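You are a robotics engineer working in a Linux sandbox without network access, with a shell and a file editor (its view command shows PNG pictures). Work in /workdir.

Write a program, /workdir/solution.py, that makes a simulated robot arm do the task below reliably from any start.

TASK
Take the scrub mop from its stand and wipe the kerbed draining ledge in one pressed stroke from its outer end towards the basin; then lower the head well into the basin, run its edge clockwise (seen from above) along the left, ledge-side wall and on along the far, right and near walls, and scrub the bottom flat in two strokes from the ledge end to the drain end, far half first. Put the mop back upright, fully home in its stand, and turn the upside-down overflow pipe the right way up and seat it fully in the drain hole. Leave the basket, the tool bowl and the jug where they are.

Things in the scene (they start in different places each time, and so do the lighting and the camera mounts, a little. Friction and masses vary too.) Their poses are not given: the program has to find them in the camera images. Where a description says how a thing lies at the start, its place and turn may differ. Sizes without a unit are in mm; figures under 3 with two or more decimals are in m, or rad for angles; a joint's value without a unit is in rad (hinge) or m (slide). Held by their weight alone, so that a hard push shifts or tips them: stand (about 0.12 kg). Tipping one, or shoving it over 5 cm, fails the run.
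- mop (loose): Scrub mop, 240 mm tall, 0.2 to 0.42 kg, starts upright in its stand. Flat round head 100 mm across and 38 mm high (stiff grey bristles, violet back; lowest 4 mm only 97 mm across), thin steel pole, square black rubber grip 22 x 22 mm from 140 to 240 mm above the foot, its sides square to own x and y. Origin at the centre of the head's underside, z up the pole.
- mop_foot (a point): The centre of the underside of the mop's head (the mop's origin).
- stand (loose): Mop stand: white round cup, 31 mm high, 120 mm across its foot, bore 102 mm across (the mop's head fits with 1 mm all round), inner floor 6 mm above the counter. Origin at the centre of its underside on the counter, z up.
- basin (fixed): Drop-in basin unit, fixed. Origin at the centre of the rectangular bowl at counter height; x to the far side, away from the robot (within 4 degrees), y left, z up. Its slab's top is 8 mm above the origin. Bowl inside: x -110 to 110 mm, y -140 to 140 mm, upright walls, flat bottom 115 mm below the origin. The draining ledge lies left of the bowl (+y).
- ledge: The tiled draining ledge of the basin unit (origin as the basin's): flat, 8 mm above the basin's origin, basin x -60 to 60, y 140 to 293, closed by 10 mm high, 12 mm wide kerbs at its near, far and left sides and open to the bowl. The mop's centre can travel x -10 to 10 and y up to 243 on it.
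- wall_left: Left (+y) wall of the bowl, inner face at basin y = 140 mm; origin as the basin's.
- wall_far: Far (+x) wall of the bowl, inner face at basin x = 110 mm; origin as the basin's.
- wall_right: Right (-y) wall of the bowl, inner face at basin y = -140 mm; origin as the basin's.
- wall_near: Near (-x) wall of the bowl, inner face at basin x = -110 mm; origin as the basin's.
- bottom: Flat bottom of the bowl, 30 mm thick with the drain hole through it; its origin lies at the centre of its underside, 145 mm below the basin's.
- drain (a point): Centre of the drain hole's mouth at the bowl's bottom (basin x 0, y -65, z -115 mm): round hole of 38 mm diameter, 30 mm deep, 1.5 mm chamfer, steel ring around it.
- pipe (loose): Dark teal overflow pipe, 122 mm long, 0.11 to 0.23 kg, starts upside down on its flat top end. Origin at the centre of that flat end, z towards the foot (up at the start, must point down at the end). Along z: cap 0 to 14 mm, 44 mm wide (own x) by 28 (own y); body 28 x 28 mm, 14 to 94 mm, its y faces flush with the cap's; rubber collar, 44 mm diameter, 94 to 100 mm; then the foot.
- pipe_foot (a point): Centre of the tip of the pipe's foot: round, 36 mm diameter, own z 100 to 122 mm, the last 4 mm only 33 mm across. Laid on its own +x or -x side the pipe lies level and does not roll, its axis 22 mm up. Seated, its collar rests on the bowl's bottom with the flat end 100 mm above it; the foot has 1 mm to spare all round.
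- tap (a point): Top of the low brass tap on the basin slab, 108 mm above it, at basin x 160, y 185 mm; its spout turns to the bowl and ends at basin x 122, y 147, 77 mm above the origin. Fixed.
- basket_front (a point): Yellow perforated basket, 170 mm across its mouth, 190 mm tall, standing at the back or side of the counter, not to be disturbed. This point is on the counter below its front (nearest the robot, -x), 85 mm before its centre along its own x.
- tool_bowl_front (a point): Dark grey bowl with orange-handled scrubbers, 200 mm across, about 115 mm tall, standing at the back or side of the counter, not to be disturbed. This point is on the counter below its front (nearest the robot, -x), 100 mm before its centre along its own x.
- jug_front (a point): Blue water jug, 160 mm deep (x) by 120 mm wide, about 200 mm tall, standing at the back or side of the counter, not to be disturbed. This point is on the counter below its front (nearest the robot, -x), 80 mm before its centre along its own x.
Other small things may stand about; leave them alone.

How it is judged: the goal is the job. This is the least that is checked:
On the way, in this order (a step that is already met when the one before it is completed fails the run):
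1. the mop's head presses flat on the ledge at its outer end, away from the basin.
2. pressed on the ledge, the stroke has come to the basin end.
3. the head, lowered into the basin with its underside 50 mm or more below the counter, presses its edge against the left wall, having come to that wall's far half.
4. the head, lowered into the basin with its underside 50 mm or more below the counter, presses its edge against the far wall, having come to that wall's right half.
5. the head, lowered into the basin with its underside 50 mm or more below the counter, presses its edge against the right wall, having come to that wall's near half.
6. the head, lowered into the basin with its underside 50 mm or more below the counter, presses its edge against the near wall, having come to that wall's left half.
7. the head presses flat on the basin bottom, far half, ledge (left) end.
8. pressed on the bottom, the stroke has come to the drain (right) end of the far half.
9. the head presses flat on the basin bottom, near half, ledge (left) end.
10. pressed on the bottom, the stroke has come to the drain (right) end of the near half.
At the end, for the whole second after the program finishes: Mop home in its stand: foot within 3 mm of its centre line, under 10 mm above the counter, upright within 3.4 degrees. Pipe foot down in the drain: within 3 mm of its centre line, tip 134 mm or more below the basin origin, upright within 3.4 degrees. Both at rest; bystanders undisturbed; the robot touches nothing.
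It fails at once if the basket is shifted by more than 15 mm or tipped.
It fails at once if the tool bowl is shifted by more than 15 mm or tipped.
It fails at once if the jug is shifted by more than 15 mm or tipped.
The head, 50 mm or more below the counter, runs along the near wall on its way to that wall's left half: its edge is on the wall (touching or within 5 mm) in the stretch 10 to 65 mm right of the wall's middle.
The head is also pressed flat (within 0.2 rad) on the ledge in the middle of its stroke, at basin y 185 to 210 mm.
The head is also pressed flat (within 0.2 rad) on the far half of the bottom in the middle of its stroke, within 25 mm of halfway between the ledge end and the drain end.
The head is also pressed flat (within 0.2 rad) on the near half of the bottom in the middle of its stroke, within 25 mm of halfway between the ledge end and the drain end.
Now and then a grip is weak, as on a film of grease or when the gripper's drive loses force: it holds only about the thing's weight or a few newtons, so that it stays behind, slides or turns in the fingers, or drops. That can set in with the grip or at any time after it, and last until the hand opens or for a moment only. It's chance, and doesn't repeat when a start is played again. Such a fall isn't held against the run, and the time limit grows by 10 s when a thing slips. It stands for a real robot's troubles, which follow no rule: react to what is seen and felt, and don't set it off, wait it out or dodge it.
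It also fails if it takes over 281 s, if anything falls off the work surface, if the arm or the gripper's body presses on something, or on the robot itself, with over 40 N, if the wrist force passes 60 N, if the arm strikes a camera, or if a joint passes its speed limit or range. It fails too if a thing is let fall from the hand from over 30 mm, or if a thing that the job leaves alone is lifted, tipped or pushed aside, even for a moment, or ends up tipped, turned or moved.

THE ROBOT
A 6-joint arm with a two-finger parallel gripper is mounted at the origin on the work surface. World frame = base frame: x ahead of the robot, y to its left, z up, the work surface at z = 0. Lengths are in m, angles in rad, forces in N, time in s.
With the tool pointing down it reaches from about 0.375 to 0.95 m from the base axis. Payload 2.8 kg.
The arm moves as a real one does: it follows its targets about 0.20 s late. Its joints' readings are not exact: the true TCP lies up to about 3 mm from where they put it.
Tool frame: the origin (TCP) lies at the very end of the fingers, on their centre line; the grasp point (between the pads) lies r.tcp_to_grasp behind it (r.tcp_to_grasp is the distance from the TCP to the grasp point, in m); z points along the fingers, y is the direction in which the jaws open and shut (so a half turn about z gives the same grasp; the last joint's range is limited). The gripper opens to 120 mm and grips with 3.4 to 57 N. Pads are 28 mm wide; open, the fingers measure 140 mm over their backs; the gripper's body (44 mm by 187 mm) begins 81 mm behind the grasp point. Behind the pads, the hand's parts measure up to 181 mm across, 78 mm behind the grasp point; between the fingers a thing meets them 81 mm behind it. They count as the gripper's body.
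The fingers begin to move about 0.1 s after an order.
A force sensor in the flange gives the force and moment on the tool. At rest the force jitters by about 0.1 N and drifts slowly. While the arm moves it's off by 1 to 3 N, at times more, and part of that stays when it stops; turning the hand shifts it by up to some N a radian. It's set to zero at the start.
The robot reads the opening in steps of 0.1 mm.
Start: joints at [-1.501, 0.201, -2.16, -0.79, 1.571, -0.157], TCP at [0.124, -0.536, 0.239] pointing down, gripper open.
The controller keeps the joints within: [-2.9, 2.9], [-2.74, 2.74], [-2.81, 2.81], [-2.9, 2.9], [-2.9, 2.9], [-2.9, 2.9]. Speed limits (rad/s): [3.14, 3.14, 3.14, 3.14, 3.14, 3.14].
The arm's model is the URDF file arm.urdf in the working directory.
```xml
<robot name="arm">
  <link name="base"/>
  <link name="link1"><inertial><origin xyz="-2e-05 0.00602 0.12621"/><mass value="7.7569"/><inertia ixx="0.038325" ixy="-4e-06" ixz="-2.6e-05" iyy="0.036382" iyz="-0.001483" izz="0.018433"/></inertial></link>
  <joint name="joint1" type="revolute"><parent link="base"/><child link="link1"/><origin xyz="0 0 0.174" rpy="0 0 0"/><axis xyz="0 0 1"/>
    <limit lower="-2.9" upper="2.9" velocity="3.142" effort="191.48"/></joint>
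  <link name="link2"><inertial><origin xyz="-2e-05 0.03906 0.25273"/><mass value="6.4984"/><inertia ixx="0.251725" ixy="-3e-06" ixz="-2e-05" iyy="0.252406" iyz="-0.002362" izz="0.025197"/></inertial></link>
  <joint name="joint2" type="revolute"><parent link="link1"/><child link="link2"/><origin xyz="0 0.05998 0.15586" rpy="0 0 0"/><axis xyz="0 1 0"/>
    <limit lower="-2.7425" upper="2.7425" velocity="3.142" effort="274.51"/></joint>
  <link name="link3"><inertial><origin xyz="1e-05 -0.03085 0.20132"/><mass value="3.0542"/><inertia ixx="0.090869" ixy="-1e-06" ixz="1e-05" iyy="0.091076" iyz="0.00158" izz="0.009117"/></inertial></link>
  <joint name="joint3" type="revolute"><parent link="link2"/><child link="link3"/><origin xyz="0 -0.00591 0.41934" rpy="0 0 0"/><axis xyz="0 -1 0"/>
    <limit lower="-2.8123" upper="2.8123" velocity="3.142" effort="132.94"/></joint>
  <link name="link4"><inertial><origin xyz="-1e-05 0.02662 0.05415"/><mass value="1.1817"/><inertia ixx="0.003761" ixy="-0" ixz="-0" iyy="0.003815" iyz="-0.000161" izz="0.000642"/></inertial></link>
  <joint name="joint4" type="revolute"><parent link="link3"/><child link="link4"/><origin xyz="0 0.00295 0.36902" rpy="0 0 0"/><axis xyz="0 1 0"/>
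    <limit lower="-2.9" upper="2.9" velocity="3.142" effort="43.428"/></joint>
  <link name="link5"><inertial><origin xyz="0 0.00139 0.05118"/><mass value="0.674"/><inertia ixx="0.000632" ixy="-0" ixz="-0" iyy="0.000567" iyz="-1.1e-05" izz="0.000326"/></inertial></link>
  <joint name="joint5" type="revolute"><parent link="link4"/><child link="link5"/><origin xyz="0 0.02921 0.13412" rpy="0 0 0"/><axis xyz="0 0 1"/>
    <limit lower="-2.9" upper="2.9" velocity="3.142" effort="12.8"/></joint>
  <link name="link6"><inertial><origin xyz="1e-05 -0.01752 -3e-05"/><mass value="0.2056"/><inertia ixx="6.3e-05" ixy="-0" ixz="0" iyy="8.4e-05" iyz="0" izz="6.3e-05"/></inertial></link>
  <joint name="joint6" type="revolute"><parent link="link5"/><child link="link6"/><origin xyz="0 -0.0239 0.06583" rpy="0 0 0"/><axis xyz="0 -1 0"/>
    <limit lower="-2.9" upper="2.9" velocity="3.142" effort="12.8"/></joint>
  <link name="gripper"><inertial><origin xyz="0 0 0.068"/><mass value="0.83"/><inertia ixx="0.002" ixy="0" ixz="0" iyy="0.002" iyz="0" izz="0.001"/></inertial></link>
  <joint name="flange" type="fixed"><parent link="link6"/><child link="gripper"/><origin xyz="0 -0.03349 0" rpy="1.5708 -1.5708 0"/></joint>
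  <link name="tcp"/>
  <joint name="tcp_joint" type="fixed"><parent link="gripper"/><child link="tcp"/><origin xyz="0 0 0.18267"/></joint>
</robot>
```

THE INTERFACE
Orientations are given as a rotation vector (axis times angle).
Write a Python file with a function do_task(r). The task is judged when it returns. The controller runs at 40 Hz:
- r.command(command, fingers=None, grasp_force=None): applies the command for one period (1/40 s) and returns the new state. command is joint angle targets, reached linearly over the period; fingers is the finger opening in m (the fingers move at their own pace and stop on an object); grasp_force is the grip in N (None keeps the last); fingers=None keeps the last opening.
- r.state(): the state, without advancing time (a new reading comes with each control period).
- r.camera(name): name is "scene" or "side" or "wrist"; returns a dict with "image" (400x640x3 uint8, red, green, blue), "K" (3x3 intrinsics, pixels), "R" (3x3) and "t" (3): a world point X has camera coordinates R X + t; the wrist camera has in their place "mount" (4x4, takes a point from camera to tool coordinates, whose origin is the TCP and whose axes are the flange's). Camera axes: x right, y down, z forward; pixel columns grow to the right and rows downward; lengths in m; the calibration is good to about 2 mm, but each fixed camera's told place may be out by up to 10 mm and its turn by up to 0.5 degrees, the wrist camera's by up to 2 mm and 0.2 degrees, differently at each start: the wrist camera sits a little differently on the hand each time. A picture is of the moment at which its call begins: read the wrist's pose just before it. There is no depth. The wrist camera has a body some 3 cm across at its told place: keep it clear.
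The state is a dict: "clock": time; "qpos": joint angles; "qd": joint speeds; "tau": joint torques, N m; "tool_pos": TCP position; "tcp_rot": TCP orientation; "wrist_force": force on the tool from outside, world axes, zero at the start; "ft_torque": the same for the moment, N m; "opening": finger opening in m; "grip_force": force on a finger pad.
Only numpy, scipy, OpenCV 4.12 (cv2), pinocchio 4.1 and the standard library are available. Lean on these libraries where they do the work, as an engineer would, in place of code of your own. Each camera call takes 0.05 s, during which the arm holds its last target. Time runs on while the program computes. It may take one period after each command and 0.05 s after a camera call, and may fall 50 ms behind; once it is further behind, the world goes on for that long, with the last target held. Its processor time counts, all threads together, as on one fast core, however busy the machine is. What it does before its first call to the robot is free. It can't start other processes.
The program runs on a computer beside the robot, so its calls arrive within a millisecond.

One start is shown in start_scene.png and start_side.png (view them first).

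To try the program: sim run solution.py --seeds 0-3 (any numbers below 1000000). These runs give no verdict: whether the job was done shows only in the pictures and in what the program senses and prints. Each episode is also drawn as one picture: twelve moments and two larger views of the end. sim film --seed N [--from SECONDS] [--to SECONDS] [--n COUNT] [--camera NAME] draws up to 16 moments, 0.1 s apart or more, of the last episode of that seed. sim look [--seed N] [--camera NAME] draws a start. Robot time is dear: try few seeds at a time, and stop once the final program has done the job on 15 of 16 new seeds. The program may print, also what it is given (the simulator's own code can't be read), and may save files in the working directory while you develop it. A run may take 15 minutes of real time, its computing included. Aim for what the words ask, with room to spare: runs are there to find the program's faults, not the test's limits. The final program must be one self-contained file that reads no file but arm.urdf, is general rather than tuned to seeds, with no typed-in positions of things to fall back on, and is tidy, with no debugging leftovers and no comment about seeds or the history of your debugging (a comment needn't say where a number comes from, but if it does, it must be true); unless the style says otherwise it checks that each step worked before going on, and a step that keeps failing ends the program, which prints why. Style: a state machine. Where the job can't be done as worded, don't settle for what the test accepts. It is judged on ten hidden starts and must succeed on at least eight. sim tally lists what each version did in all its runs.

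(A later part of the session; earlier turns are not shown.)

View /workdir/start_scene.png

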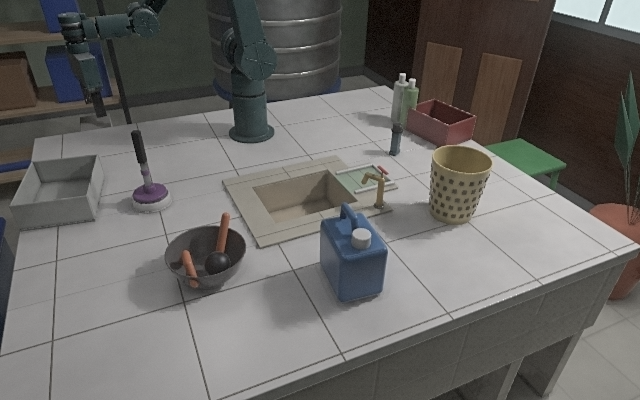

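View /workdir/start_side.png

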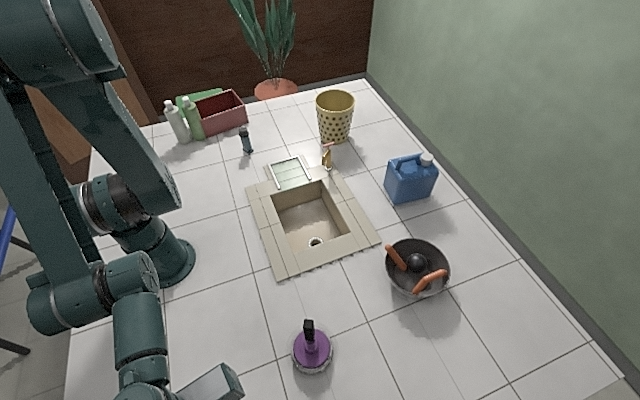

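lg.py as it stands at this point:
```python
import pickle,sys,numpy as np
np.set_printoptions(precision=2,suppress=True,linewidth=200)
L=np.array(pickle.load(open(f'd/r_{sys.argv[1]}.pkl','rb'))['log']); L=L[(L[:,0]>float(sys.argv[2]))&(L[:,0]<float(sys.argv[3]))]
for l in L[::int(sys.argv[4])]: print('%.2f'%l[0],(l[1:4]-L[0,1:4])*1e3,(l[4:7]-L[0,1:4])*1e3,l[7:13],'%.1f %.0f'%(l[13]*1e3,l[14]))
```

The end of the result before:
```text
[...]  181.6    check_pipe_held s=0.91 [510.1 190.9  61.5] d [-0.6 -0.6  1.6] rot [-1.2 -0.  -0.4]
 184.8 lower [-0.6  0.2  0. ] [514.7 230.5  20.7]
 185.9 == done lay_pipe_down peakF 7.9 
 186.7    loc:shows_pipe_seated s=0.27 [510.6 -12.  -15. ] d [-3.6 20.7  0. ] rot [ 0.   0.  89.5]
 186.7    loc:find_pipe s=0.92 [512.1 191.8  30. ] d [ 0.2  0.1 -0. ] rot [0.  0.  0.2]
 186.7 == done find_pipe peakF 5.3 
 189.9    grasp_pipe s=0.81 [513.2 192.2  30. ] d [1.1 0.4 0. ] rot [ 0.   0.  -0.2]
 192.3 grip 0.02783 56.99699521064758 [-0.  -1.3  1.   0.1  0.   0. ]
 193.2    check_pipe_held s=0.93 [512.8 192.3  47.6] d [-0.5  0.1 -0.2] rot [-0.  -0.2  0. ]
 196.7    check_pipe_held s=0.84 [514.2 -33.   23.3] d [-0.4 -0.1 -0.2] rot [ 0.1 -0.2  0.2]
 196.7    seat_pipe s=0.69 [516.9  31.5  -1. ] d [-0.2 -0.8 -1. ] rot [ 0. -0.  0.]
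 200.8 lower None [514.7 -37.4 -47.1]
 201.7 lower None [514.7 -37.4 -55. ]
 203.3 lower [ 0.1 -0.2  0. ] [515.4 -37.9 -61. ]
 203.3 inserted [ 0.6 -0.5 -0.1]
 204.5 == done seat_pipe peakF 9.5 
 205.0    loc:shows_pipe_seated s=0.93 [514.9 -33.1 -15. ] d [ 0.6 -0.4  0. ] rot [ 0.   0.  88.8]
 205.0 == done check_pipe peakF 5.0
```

```bash
cd /workdir; python3 lg.py 55619 98.6 104.2 5; echo; python3 lg.py 55619 15.9 19.4 5; for t in 53405 53098; do grep -v 'watch_mop\|measure_b' d/r_$t.txt | cut -c1-130; done
```

```bash
cd /workdir; sim film --seed 2 --from 95 --to 97.5 --n 6 --camera wrist
```

```text
98.62 [0. 0. 0.] [-0.01 -0.03  0.74] [ 0.15  0.98 -1.67  0.01  0.   -0.01] 21.6 57
98.74 [ 0.   0.  -0.5] [-0.01 -0.03  0.24] [ 0.45  0.62 -2.02 -0.01 -0.   -0.01] 21.6 57
98.87 [ 0.  0. -1.] [-0.01 -0.03 -0.26] [-0.15  0.46 -1.82  0.   -0.01 -0.02] 21.6 57
98.99 [ 0.   0.  -1.5] [-0.01 -0.03 -0.76] [ 0.04  0.68 -1.44 -0.01 -0.01  0.  ] 21.6 57
99.12 [ 0.  0. -2.] [-0.01 -0.03 -1.26] [ 0.36  0.49 -1.59  0.01 -0.   -0.  ] 21.6 57
99.24 [ 0.   0.  -2.5] [-0.01 -0.03 -1.75] [ 0.18  1.2  -1.44  0.01 -0.   -0.01] 21.6 57
99.37 [ 0.  0. -3.] [-0.01 -0.03 -2.26] [-0.22  0.58 -1.66  0.02  0.   -0.01] 21.6 57
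99.49 [ 0.   0.  -3.5] [-0.01 -0.03 -2.76] [ 0.44  0.48 -1.97  0.01  0.   -0.01] 21.6 57
99.62 [ 0.  0. -4.] [-0.01 -0.03 -3.26] [ 0.12  0.64 -2.1  -0.    0.01 -0.01] 21.6 57
99.74 [ 0.   0.  -4.5] [-0.01 -0.03 -3.75] [-0.23  0.8  -2.01  0.02 -0.01 -0.01] 21.6 57
99.87 [ 0.  0. -5.] [-0.01 -0.03 -4.25] [-0.11  0.93 -1.87 -0.01  0.   -0.01] 21.6 57
99.99 [ 0.   0.  -5.5] [-0.01 -0.03 -4.76] [-0.32  0.89 -2.3   0.01  0.01 -0.02] 21.6 57
100.12 [ 0.  0. -6.] [-0.01 -0.03 -5.26] [-0.04  0.98 -1.77  0.   -0.02 -0.01] 21.6 57
100.24 [ 0.   0.  -6.5] [ 0.05 -0.1  -5.63] [-0.46  1.05 -1.05  0.08  0.11 -0.02] 21.6 57
100.37 [-0.01  0.   -6.66] [ 0.27 -0.33 -5.76] [-0.74  1.58  0.81  0.18  0.19 -0.02] 21.6 57
100.49 [-0.02  0.04 -6.68] [ 0.41 -0.46 -5.85] [-0.6   2.04  2.45  0.23  0.24 -0.02] 21.6 57
100.62 [-0.05  0.1  -6.64] [ 0.44 -0.47 -5.88] [-0.89  2.65  3.84  0.28  0.3  -0.05] 21.6 57
100.74 [-0.1   0.19 -6.55] [ 0.41 -0.42 -5.91] [-0.99  2.45  4.43  0.29  0.29 -0.01] 21.6 57
100.87 [-0.14  0.28 -6.44] [ 0.35 -0.36 -5.95] [-1.24  2.53  4.59  0.26  0.27 -0.03] 21.6 57
100.99 [-0.18  0.37 -6.33] [ 0.31 -0.3  -5.98] [-0.57  2.54  5.02  0.24  0.23 -0.01] 21.6 57
101.12 [-0.21  0.46 -6.2 ] [ 0.28 -0.26 -6.  ] [-0.7   2.27  5.61  0.23  0.21 -0.01] 21.6 57
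101.24 [-0.22  0.51 -5.81] [ 0.27 -0.25 -6.01] [-0.92  2.29  5.33  0.21  0.19 -0.  ] 21.6 57
101.37 [-0.22  0.51 -5.06] [ 0.27 -0.24 -6.01] [-1.07  2.31  5.34  0.2   0.2  -0.01] 21.6 57
101.49 [-0.22  0.51 -4.31] [ 0.27 -0.25 -6.01] [-0.65  2.51  5.58  0.19  0.2   0.  ] 21.6 57
101.62 [-0.22  0.51 -3.56] [ 0.27 -0.24 -6.01] [-0.74  2.2   5.33  0.19  0.19 -0.01] 21.6 57
101.74 [-0.22  0.51 -2.81] [ 0.26 -0.22 -6.02] [-0.85  2.29  5.94  0.16  0.17 -0.01] 21.6 57
101.87 [-0.22  0.51 -2.06] [-0.2   0.27 -6.23] [ 0.67  0.44  2.32 -0.24 -0.24  0.04] 21.6 57
101.99 [-0.18  0.82 -1.7 ] [-2.31  2.43 -7.41] [-0.17  1.31 -3.55  0.11  0.09 -0.02] 21.6 57
102.12 [-0.    1.98 -0.92] [-1.8   1.88 -4.73] [ 0.01  0.7  -2.67  0.01 -0.02 -0.01] 21.6 57
102.24 [ 0.    2.   -0.91] [-1.77  1.84 -3.01] [-0.01  1.24 -2.08 -0.01 -0.05 -0.03] 21.6 57
102.37 [ 0.    2.   -0.91] [-1.92  1.97 -2.41] [-0.01  1.25 -2.79  0.03 -0.01 -0.02] 21.6 57
102.49 [ 0.    2.   -1.11] [-1.91  1.95 -2.17] [ 0.41  1.01 -2.63  0.01 -0.01 -0.02] 21.6 57
102.62 [ 0.    2.   -1.61] [-1.37  1.34 -1.53] [ 0.44  0.77 -2.37 -0.03 -0.01  0.  ] 21.6 57
102.74 [ 0.    2.   -2.11] [-0.88  1.78 -1.46] [ 0.22  1.15 -2.14  0.04  0.01 -0.01] 21.6 57
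102.87 [ 0.    2.   -2.61] [-0.57  2.11 -1.42] [-0.11  0.75 -2.88  0.02 -0.02 -0.01] 21.6 57
102.99 [ 0.    2.   -3.11] [-0.42  2.26 -1.39] [-0.26  0.22 -2.72  0.02 -0.03 -0.02] 21.6 57
103.12 [ 0.    2.   -3.61] [ 0.07  1.89 -0.94] [-0.09  0.7  -2.04  0.03  0.01 -0.02] 21.6 57
103.24 [-0.01  2.   -4.03] [ 0.57  1.3  -1.39] [-0.79  1.12 -0.92  0.11  0.1  -0.02] 21.6 57
103.37 [-0.02  2.   -4.07] [ 1.28  0.69 -1.5 ] [-0.83  1.18  3.54  0.22  0.13  0.01] 21.6 57
103.49 [-0.07  2.01 -3.97] [ 1.55  0.38 -1.55] [-1.51  1.42  6.53  0.32  0.22  0.  ] 21.6 57
103.62 [-0.13  2.04 -3.8 ] [ 1.57  0.35 -1.55] [-1.61  1.32  6.57  0.34  0.24  0.01] 21.6 57
103.74 [-0.21  2.07 -3.61] [ 1.57  0.36 -1.55] [-1.86  1.7   6.58  0.31  0.25  0.03] 21.6 57
103.87 [-0.3   2.1  -3.43] [ 1.58  0.36 -1.55] [-1.62  1.55  6.39  0.33  0.25  0.01] 21.6 57
103.99 [-0.39  2.13 -3.24] [ 1.58  0.36 -1.55] [-1.33  1.38  6.61  0.35  0.23  0.03] 21.6 57
104.12 [-0.45  2.16 -2.95] [ 1.57  0.36 -1.55] [-1.44  2.03  6.61  0.34  0.25  0.02] 21.6 57

15.92 [0. 0. 0.] [ 0.34 -0.24  0.83] [-0.23  1.58  0.75 -0.01  0.01 -0.03] 60.0 0
16.04 [0. 0. 0.] [ 0.31 -0.21  0.58] [-0.18  1.05  0.73 -0.    0.03 -0.01] 60.0 0
16.17 [0. 0. 0.] [ 0.22 -0.12  0.37] [ 0.05  1.02  0.71  0.    0.   -0.01] 60.0 0
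16.34 [0. 0. 0.] [ 0.13 -0.02  0.16] [ 0.07  0.69  0.74 -0.    0.02 -0.02] 60.0 0
16.47 [0. 0. 0.] [0.09 0.01 0.08] [ 0.14  0.76  0.55 -0.    0.   -0.04] 35.8 0
16.59 [0. 0. 0.] [ 0.03  0.03 -0.01] [ 0.47  0.62 -0.04 -0.05 -0.03 -0.02] 22.2 8
16.72 [0. 0. 0.] [-0.    0.03 -0.02] [ 0.28  0.67  0.11 -0.06 -0.02 -0.02] 22.2 8
16.84 [0. 0. 0.] [ 0.05  0.05 -0.02] [ 0.05  0.41 -0.04 -0.05 -0.05 -0.02] 21.6 57
16.97 [0. 0. 0.] [ 0.05  0.06 -0.02] [ 0.25  0.31 -0.05 -0.04 -0.07 -0.03] 21.6 57
17.09 [0. 0. 0.] [ 0.05  0.05 -0.01] [ 0.1   0.31  0.09 -0.03 -0.07 -0.03] 21.6 57
17.22 [0. 0. 0.] [ 0.05  0.05 -0.01] [ 0.14  0.51  0.2  -0.05 -0.05 -0.04] 21.6 57
17.34 [0.   0.   1.37] [ 0.05  0.05 -0.01] [ 0.1   0.48  0.24 -0.05 -0.07 -0.01] 21.6 57
17.47 [0.   0.   6.83] [ 0.05  0.05 -0.01] [-0.28  0.22  0.03 -0.05 -0.06 -0.02] 21.6 57
17.59 [ 0.    0.   12.83] [-1.6   1.58  0.45] [ 1.06  0.35 -2.79 -0.09  0.03 -0.02] 21.6 57
17.72 [ 0.    0.   14.98] [-2.46  2.65  5.95] [ 0.04  0.54 -2.71  0.01  0.02 -0.02] 21.6 57
17.84 [ 0.  0. 15.] [-1.12  1.25 11.81] [ 0.19  1.04 -1.65  0.06  0.06 -0.01] 21.6 57
17.97 [ 0.  0. 15.] [-0.79  0.91 13.49] [ 0.2   0.84 -2.92  0.08  0.09 -0.02] 21.6 57
18.14 [ 0.    0.   15.08] [-0.33  0.46 14.37] [ 0.08  1.16 -2.4   0.1   0.08 -0.01] 21.6 57
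18.27 [ 0.    0.   23.83] [-0.27  0.38 14.72] [ 0.05  1.19 -2.54  0.01  0.01 -0.01] 21.6 57
18.44 [ 0.    0.   35.53] [-0.26  0.39 24.17] [ 0.09  1.63 -1.93  0.07  0.07 -0.01] 21.6 57
18.57 [ 0.  0. 39.] [ 0.5  -0.52 33.19] [ 0.25  1.4  -3.11 -0.02  0.04 -0.02] 21.6 57
18.69 [ 0.03  0.15 39.  ] [ 0.3  -0.28 37.73] [ 0.75  0.02 -1.55 -0.05  0.   -0.  ] 21.6 57
18.82 [ 0.16  0.83 39.  ] [-0.06  0.12 38.51] [ 0.61  0.91 -2.54 -0.01  0.03 -0.01] 21.6 57
18.99 [ 0.58  2.97 39.  ] [-0.18  0.32 38.8 ] [ 0.66  1.36 -2.44  0.01 -0.02 -0.01] 21.6 57
19.12 [ 1.38  7.06 39.  ] [-0.07  0.2  39.47] [ 0.35  0.86 -2.45  0.01 -0.02 -0.01] 21.6 57
19.29 [ 2.35 12.04 39.  ] [ 2.02  2.32 41.23] [ 0.4   0.09 -2.07 -0.04  0.01 -0.  ] 21.6 57
   0.1 == done survey peakF 0.0 
  13.4    loc:find_mop s=0.95 [ 438.  -378.2    6. ] d [0.4 8.5 0. ] rot [ 0.   0.  70.7]
  13.4    find_mop s=0.95 [ 437.6 -377.6    5.2] d [-0.4  0.6 -0.8] rot [0.2 0.1 1.3]
  13.4 == done find_mop peakF 6.5 
  16.0    grasp_mop s=0.85 [ 437.9 -378.5    6. ] d [-0.1 -0.3  0. ] rot [ 0. -0.  0.]
  17.0 grip 0.02162 57.005460262298584 [-0.4 -0.2  0.4  0.1  0.  -0. ]
  17.9    check_mop_held s=0.89 [ 437.2 -377.1   19.7] d [0.1 0.3 0. ] rot [ 0.1 -0.  -0. ]
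  17.9 == done grasp_mop peakF 5.9 
  25.1    check_mop_held s=0.89 [504.8 263.7  24.8] d [ 0.1 -0.1  0. ] rot [-0. -0.  0.]
  32.2 rub [ 0.  0. -1.] min/mean/max [ 7.8 13.8 20.6] depth [ 1.2 -1. ] open 0.02162
  32.2 == done wipe_ledge peakF 17.8 
  35.2    check_mop_held s=0.88 [471.7  96.2 -94.2] d [ 0.3 -0.1  0. ] rot [-0.  -0.1  0. ]
  43.1 rub [-0.  1.  0.] min/mean/max [1.1 3.4 6.4] depth [ 1.  -0.3] open 0.02162
  53.4 rub [1. 0. 0.] min/mean/max [2.2 3.5 4.8] depth [3.4 1.9] open 0.02162
  61.5 rub [ 0. -1.  0.] min/mean/max [2.6 3.6 4.9] depth [3.2 1.6] open 0.02162
  71.5 rub [-1. -0.  0.] min/mean/max [2.5 3.5 5. ] depth [1.5 0.2] open 0.02162
  71.6 == done wipe_walls peakF 8.4 
  72.9    check_mop_held s=0.88 [552.2 111.3 -99.1] d [-0.4  0.   0. ] rot [ 0.   0.1 -0. ]
  81.8 rub [ 0.  0. -1.] min/mean/max [ 3.6 13.6 21.7] depth [ 1.3 -2. ] open 0.02162
  81.8 == done scrub_far_half peakF 18.7 
  84.3    check_mop_held s=0.88 [460.6 108.4 -98.9] d [0.2 0.1 0. ] rot [ 0.  -0.1  0. ]
  93.2 rub [ 0.  0. -1.] min/mean/max [ 5.6  9.4 13.6] depth [1.3 1.7] open 0.02162
  93.2 == done scrub_near_half peakF 10.7 
  98.0    check_mop_held s=0.89 [ 437.6 -377.8   45. ] d [-0.  0. -0.] rot [ 0.  0. -0.]
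 102.1 lower [-0.5  0.3  0. ] [ 437.9 -377.9  183.4]
 105.6 lower [0.1 0.1 0. ] [ 435.6 -376.3  183.5]
 108.6 lower [-0.   0.6  0. ] [ 438.4 -380.5  187.8]
 112.4 lower [0.1 0.4 0. ] [ 435.9 -378.4  187.5]
 116.5 lower [0.4 0.4 0. ] [ 440.3 -378.3  187.9]
 121.3 lower [-0.4  0.3  0. ] [ 438.1 -374.2  187.9]
 125.8 lower [0.  0.2 0. ] [ 438.  -382.2  187.8]
 130.5 lower [0.1 0.4 0. ] [ 434.1 -378.4  187.6]
 134.1 lower [-0.3  0.8  0. ] [ 443.  -379.1  187.9]
 135.5 == done set_mop_down peakF 7.3 
 138.4    loc:find_mop s=0.95 [ 433.1 -376.2    6. ] d [-10.5   3.9   0. ] rot [ 0.   0.  71.7]
 138.4    find_mop s=0.95 [ 432.7 -375.6    5.6] d [-0.4  0.6 -0.4] rot [0.2 0.1 1.5]
 138.4 == done find_mop peakF 3.4 
 141.0    grasp_mop s=0.85 [ 433.  -376.5    6. ] d [-0.1 -0.3  0. ] rot [ 0.  0. -0.]
 142.0 grip 0.02162 57.00575351715088 [-0.5  0.2 -0.4  0.1  0.   0. ]
 142.8    check_mop_held s=0.89 [ 432.3 -375.    19.6] d [0.1 0.3 0. ] rot [ 0.1 -0.  -0. ]
 142.8 == done grasp_mop peakF 5.8 
 143.9    check_mop_held s=0.89 [ 433.  -376.7   45.3] d [ 0.2 -0.1  0. ] rot [-0.  -0.1  0. ]
 148.0 lower None [ 433.1 -375.1  179.6]
 149.2 lower None [ 433.2 -375.   168.7]
 150.8 lower [-0.6  0.5  0. ] [ 433.9 -375.4  163. ]
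 150.8 inserted [ 1.  -0.6  0. ]
 152.2 == done return_mop peakF 5.5 
 152.7    loc:check_mop s=0.92 [ 433.9 -374.9    6. ] d [0.7 0.6 0. ] rot [0.  0.  5.7]
 152.7    check_mop s=0.92 [ 433.9 -374.5    8.2] d [-0.   0.4  2.2] rot [ 0.2  0.3 -2.7]
 152.7 == done check_mop peakF 2.1 
 158.2    loc:first_sight_of_pipe s=0.91 [517.1 481.    0. ] d [-4.9  7.   0. ] rot [  0.    0.  142.8]
 158.2 == done find_pipe peakF 4.5 
 160.0    grasp_pipe s=0.94 [517.  481.4   0. ] d [-0.2  0.4  0. ] rot [ 0.  -0.  -0.3]
 162.4 grip 0.042550000000000004 57.000233978033066 [-0.2  0.2  1.9 -0.1  0.1 -0. ]
 163.3    check_pipe_held s=0.88 [514.5 480.6  16.5] d [-1.5  0.4 -0. ] rot [ 0.3  0.9 -0. ]
 165.7    check_pipe_held s=0.89 [492.3 250.   30.1] d [-0.   0.2 -0. ] rot [ 0.1 -0.   0. ]
 168.7 lower [0.1 0.1 0. ] [493.5 248.8  93. ]
 169.8 == done bring_pipe_to_ledge peakF 5.7 
 170.5    loc:shows_pipe_seated s=0.00 [509.3 -35.4 -15. ] d [0. 0. 0.] rot [0. 0. 0.]
 170.5    loc:find_pipe s=0.95 [493. 249.   8.] d [ 0.7 -0.4  0. ] rot [0.  0.  0.1]
 170.5 == done find_pipe peakF 1.8 
 175.6    grasp_pipe s=0.88 [494.4 249.4   8. ] d [1.4 0.4 0. ] rot [ 0.  -0.  -1.6]
 178.0 grip 0.02783 56.9761061668396 [-0.1 -0.5  0.6  0.1 -0.1 -0. ]
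 178.9    check_pipe_held s=0.88 [494.6 251.4  26. ] d [0.1 2.  0.3] rot [1.7 0.1 0. ]
 181.2    check_pipe_held s=0.92 [491.9 187.5  61.9] d [-0.5 -0.6  2. ] rot [-1.4 -0.1 -0.4]
 184.4 lower [-0.2 -0.2  0. ] [493.3 227.4  20.2]
 185.5 == done lay_pipe_down peakF 7.1 
 186.3    loc:shows_pipe_seated s=0.30 [506.4  -8.2 -15. ] d [-3.  27.2  0. ] rot [ 0.   0.  82.1]
 186.3    loc:find_pipe s=0.91 [493.2 188.7  30. ] d [-0.2  0.4  0. ] rot [ 0.   0.  -0.1]
 186.3 == done find_pipe peakF 4.0 
 189.4    grasp_pipe s=0.82 [494.6 189.   30. ] d [1.3 0.2 0. ] rot [ 0.  -0.   0.1]
 191.8 grip 0.02783 56.996262073516846 [ 0.1 -0.3  1.   0.1 -0.  -0. ]
 192.7    check_pipe_held s=0.95 [494.8 189.   47.6] d [ 0.1  0.1 -0.1] rot [-0.  -0.1  0. ]
 200.0 lower [-0.5  0.7  0. ] [508.9  27.2 -35.6]
 201.1 == done set_pipe_down peakF 8.3 
 201.9    loc:shows_pipe_seated s=0.72 [515.1 -13.9 -15. ] d [ 5.7 21.5 -0. ] rot [ 0.   0.  80.4]
 201.9    loc:find_pipe s=0.93 [509.1  33.8   7. ] d [1.  4.1 0. ] rot [0.  0.  1.3]
 201.9 == done find_pipe peakF 3.8 
 206.8    grasp_pipe s=0.90 [509.1  32.8   7. ] d [ 0.1 -1.1  0. ] rot [ 0.  -0.  -1.5]
 209.2 grip 0.027715 56.995315700769424 [-0.6  0.7  3.4  0.2  0.2  0. ]
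 210.1    check_pipe_held s=0.74 [509.4  30.8  24.1] d [ 0.1 -1.8 -0.6] rot [0.4 0.  0. ]
 211.7    check_pipe_held s=0.70 [509.3 -35.3  22.8] d [ 0.2 -0.5 -0.3] rot [0.2 0.1 0. ]
 211.7    seat_pipe s=0.83 [508.6  29.2   0.2] d [ 0.4 -0.4  0.2] rot [ 0.  0. -0.]
 215.8 lower None [509.5 -33.8 -20.7]
 216.7 lower None [509.5 -33.8 -28.6]
 218.4 lower [-0.1  0.1  0. ] [510.4 -33.9 -35.2]
 218.4 inserted [ 0.8 -0.1 -0.8]
 219.6 == done seat_pipe peakF 8.8 
 220.1    loc:shows_pipe_seated s=0.91 [510.5 -36.4 -15. ] d [ 1.2 -1.   0. ] rot [ 0.  0. 91.]
 220.1 == done check_pipe peakF 1.4 
   0.1 == done survey peakF 0.0 
  13.7    loc:find_mop s=0.86 [ 372.1 -435.9    6. ] d [ 5.7 12.5 -0. ] rot [ 0.   0.  64.2]
  13.7    find_mop s=0.91 [ 371.5 -435.6    2.4] d [-0.6  0.4 -3.6] rot [0.2 0.  5.1]
  13.7 == done find_mop peakF 11.8 
  16.1    grasp_mop s=0.83 [ 372.4 -436.6    6. ] d [ 0.2 -0.7  0. ] rot [ 0. -0.  0.]
  17.1 grip 0.022195 56.99739204836078 [ 0.  -0.1  0.1  0.1 -0.   0. ]
  18.0    check_mop_held s=0.86 [ 371.8 -434.3   19.7] d [0.1 1.  0. ] rot [ 0.3 -0.  -0. ]
  18.0 == done grasp_mop peakF 6.0 
  26.1    check_mop_held s=0.89 [561.3 277.1  24.8] d [ 0.1 -0.2  0. ] rot [-0.1 -0.  -0. ]
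  33.1 rub [ 0.  0. -1.] min/mean/max [ 7.5 13.2 18.1] depth [ 1.2 -0.7] open 0.022195
  33.1 == done wipe_ledge peakF 17.2 
  36.1    check_mop_held s=0.87 [517.8 111.6 -94.3] d [ 0.  -0.1  0. ] rot [-0. -0. -0.]
  44.0 rub [0. 1. 0.] min/mean/max [1.2 3.5 6.8] depth [ 1.2 -0.1] open 0.022195
  54.3 rub [ 1. -0.  0.] min/mean/max [1.8 3.4 4.7] depth [3.3 2.3] open 0.022195
  62.5 rub [-0. -1.  0.] min/mean/max [2.5 3.6 4.7] depth [3.  1.1] open 0.022195
  72.1 rub [-1.  0.  0.] min/mean/max [1.2 3.1 4.5] depth [0.5 1.5] open 0.02185
  72.1 == done wipe_walls peakF 10.5 
  73.5    check_mop_held s=0.86 [602.1 121.5 -99.3] d [ 2.1 -0.4  0. ] rot [-0.1 -0.7  0. ]
  82.4 rub [ 0.  0. -1.] min/mean/max [ 3.7 12.6 18.9] depth [ 1.2 -1.2] open 0.021735
  82.4 == done scrub_far_half peakF 18.3 
  84.9    check_mop_held s=0.87 [506.8 125.1 -98.9] d [-1.   0.2 -0. ] rot [ 0.1  0.3 -0. ]
  93.7 rub [ 0.  0. -1.] min/mean/max [ 3.2 12.8 20.6] depth [ 1.2 -1.4] open 0.021735
  93.7 == done scrub_near_half peakF 19.3 
  99.4    check_mop_held s=0.87 [ 371.9 -434.9   45. ] d [-0.   0.3 -0. ] rot [ 0.1  0.  -0. ]
 103.8 lower None [ 371.5 -434.8  179.7]
 105.0 lower None [ 371.6 -434.8  168.8]
 106.5 lower [0.  0.2 0. ] [ 372.  -435.6  163.2]
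 106.5 inserted [ 0.5 -1.3  0.2]
 107.9 == done return_mop peakF 8.6 
 108.4    loc:check_mop s=0.90 [ 372.3 -435.2    6. ] d [0.2 0.1 0. ] rot [0.  0.  7.5]
 108.4    check_mop s=0.88 [ 372.1 -434.7    6.7] d [-0.1  0.6  0.7] rot [ 0.3  0.3 -3.3]
 108.4 == done check_mop peakF 4.9 
 114.0    loc:first_sight_of_pipe s=0.87 [476.8 446.9  -0. ] d [ 8.8  2.9 -0. ] rot [  0.    0.  120.2]
 114.0 == done find_pipe peakF 8.7 
 115.8    grasp_pipe s=0.89 [477.1 446.9  -0. ] d [0.3 0.  0. ] rot [0.  0.  1.4]
 118.2 grip 0.042550000000000004 57.00063273310661 [-0.3 -0.4  2.7 -0.   0.1  0. ]
 119.1    check_pipe_held s=0.87 [475.4 445.6  16.3] d [-0.6 -0.1 -0.3] rot [-0.2  0.5 -0. ]
 121.2    check_pipe_held s=0.83 [547.9 264.   29.9] d [ 0.1 -0.2 -0.2] rot [-0.1 -0.1  0. ]
 124.3 lower [ 0.3 -0.6  0. ] [548.9 263.6  93.3]
 125.4 == done bring_pipe_to_ledge peakF 7.6 
 126.1    loc:shows_pipe_seated s=0.51 [542.9 -13.9 -15. ] d [-5.5  7.7 -0. ] rot [ 0.   0.  60.5]
 126.1    loc:find_pipe s=0.90 [548.4 264.1   8. ] d [0.4 0.5 0. ] rot [ 0.  -0.  -0.5]
 126.1 == done find_pipe peakF 4.1 
 130.9    grasp_pipe s=0.86 [548.7 265.2   8. ] d [0.3 1.1 0. ] rot [ 0.  -0.  -0.6]
 133.3 grip 0.02783 56.99405014514923 [-0.  -0.9  2.3  0.2 -0.   0. ]
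 134.2    check_pipe_held s=0.75 [548.6 266.6  25.3] d [-0.2  1.5 -0.1] rot [ 1.1 -0.1  0. ]
 136.4    check_pipe_held s=0.88 [544.2 202.   60.6] d [-0.3 -0.5  0.7] rot [-0.7 -0.  -0.2]
 139.7 lower [0.1 0.2 0. ] [547.5 241.7  20.3]
 140.8 == done lay_pipe_down peakF 11.6 
 141.6    loc:shows_pipe_seated s=0.29 [546.9   2.8 -15. ] d [-1.5 24.5  0. ] rot [ 0.   0.  69.3]
 141.6    loc:find_pipe s=0.91 [545.6 203.1  30. ] d [ 0.1  0.4 -0. ] rot [-0.  -0.   0.4]
 141.6 == done find_pipe peakF 11.2 
 144.8    grasp_pipe s=0.77 [546.3 203.8  30. ] d [0.8 0.8 0. ] rot [-0.  -0.  -0.3]
 147.2 grip 0.02783 56.99999213218689 [-0.  -0.8  1.3  0.1 -0.  -0. ]
 148.1    check_pipe_held s=0.86 [546.2 203.9  47.6] d [-0.2 -0.  -0.1] rot [-0.1 -0.2 -0. ]
 151.6    check_pipe_held s=0.82 [548.3 -22.1  23.4] d [-0.3 -0.1 -0.2] rot [ 0.1 -0.2  0.2]
 151.6    seat_pipe s=0.71 [550.8  41.9  -1.6] d [-0.2 -1.3 -1.6] rot [ 0.  0. -0.]
 155.7 lower None [548.4 -26.8 -47.7]
 156.6 lower None [548.4 -26.8 -55.6]
 158.2 lower [-0.2  0.1  0. ] [549.2 -27.4 -61.6]
 158.2 inserted [ 0.7 -0.4 -0.1]
 159.4 == done seat_pipe peakF 11.4 
 159.9    loc:shows_pipe_seated s=0.87 [548.9 -22.5 -15. ] d [ 0.5 -0.9  0. ] rot [ 0.  0. 89.]
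 159.9 == done check_pipe peakF 11.0
```

```text
picture: /workdir/pics/part_1_2.png
```

View /workdir/pics/part_1_2.png

View /workdir/pics/film_25_4.png

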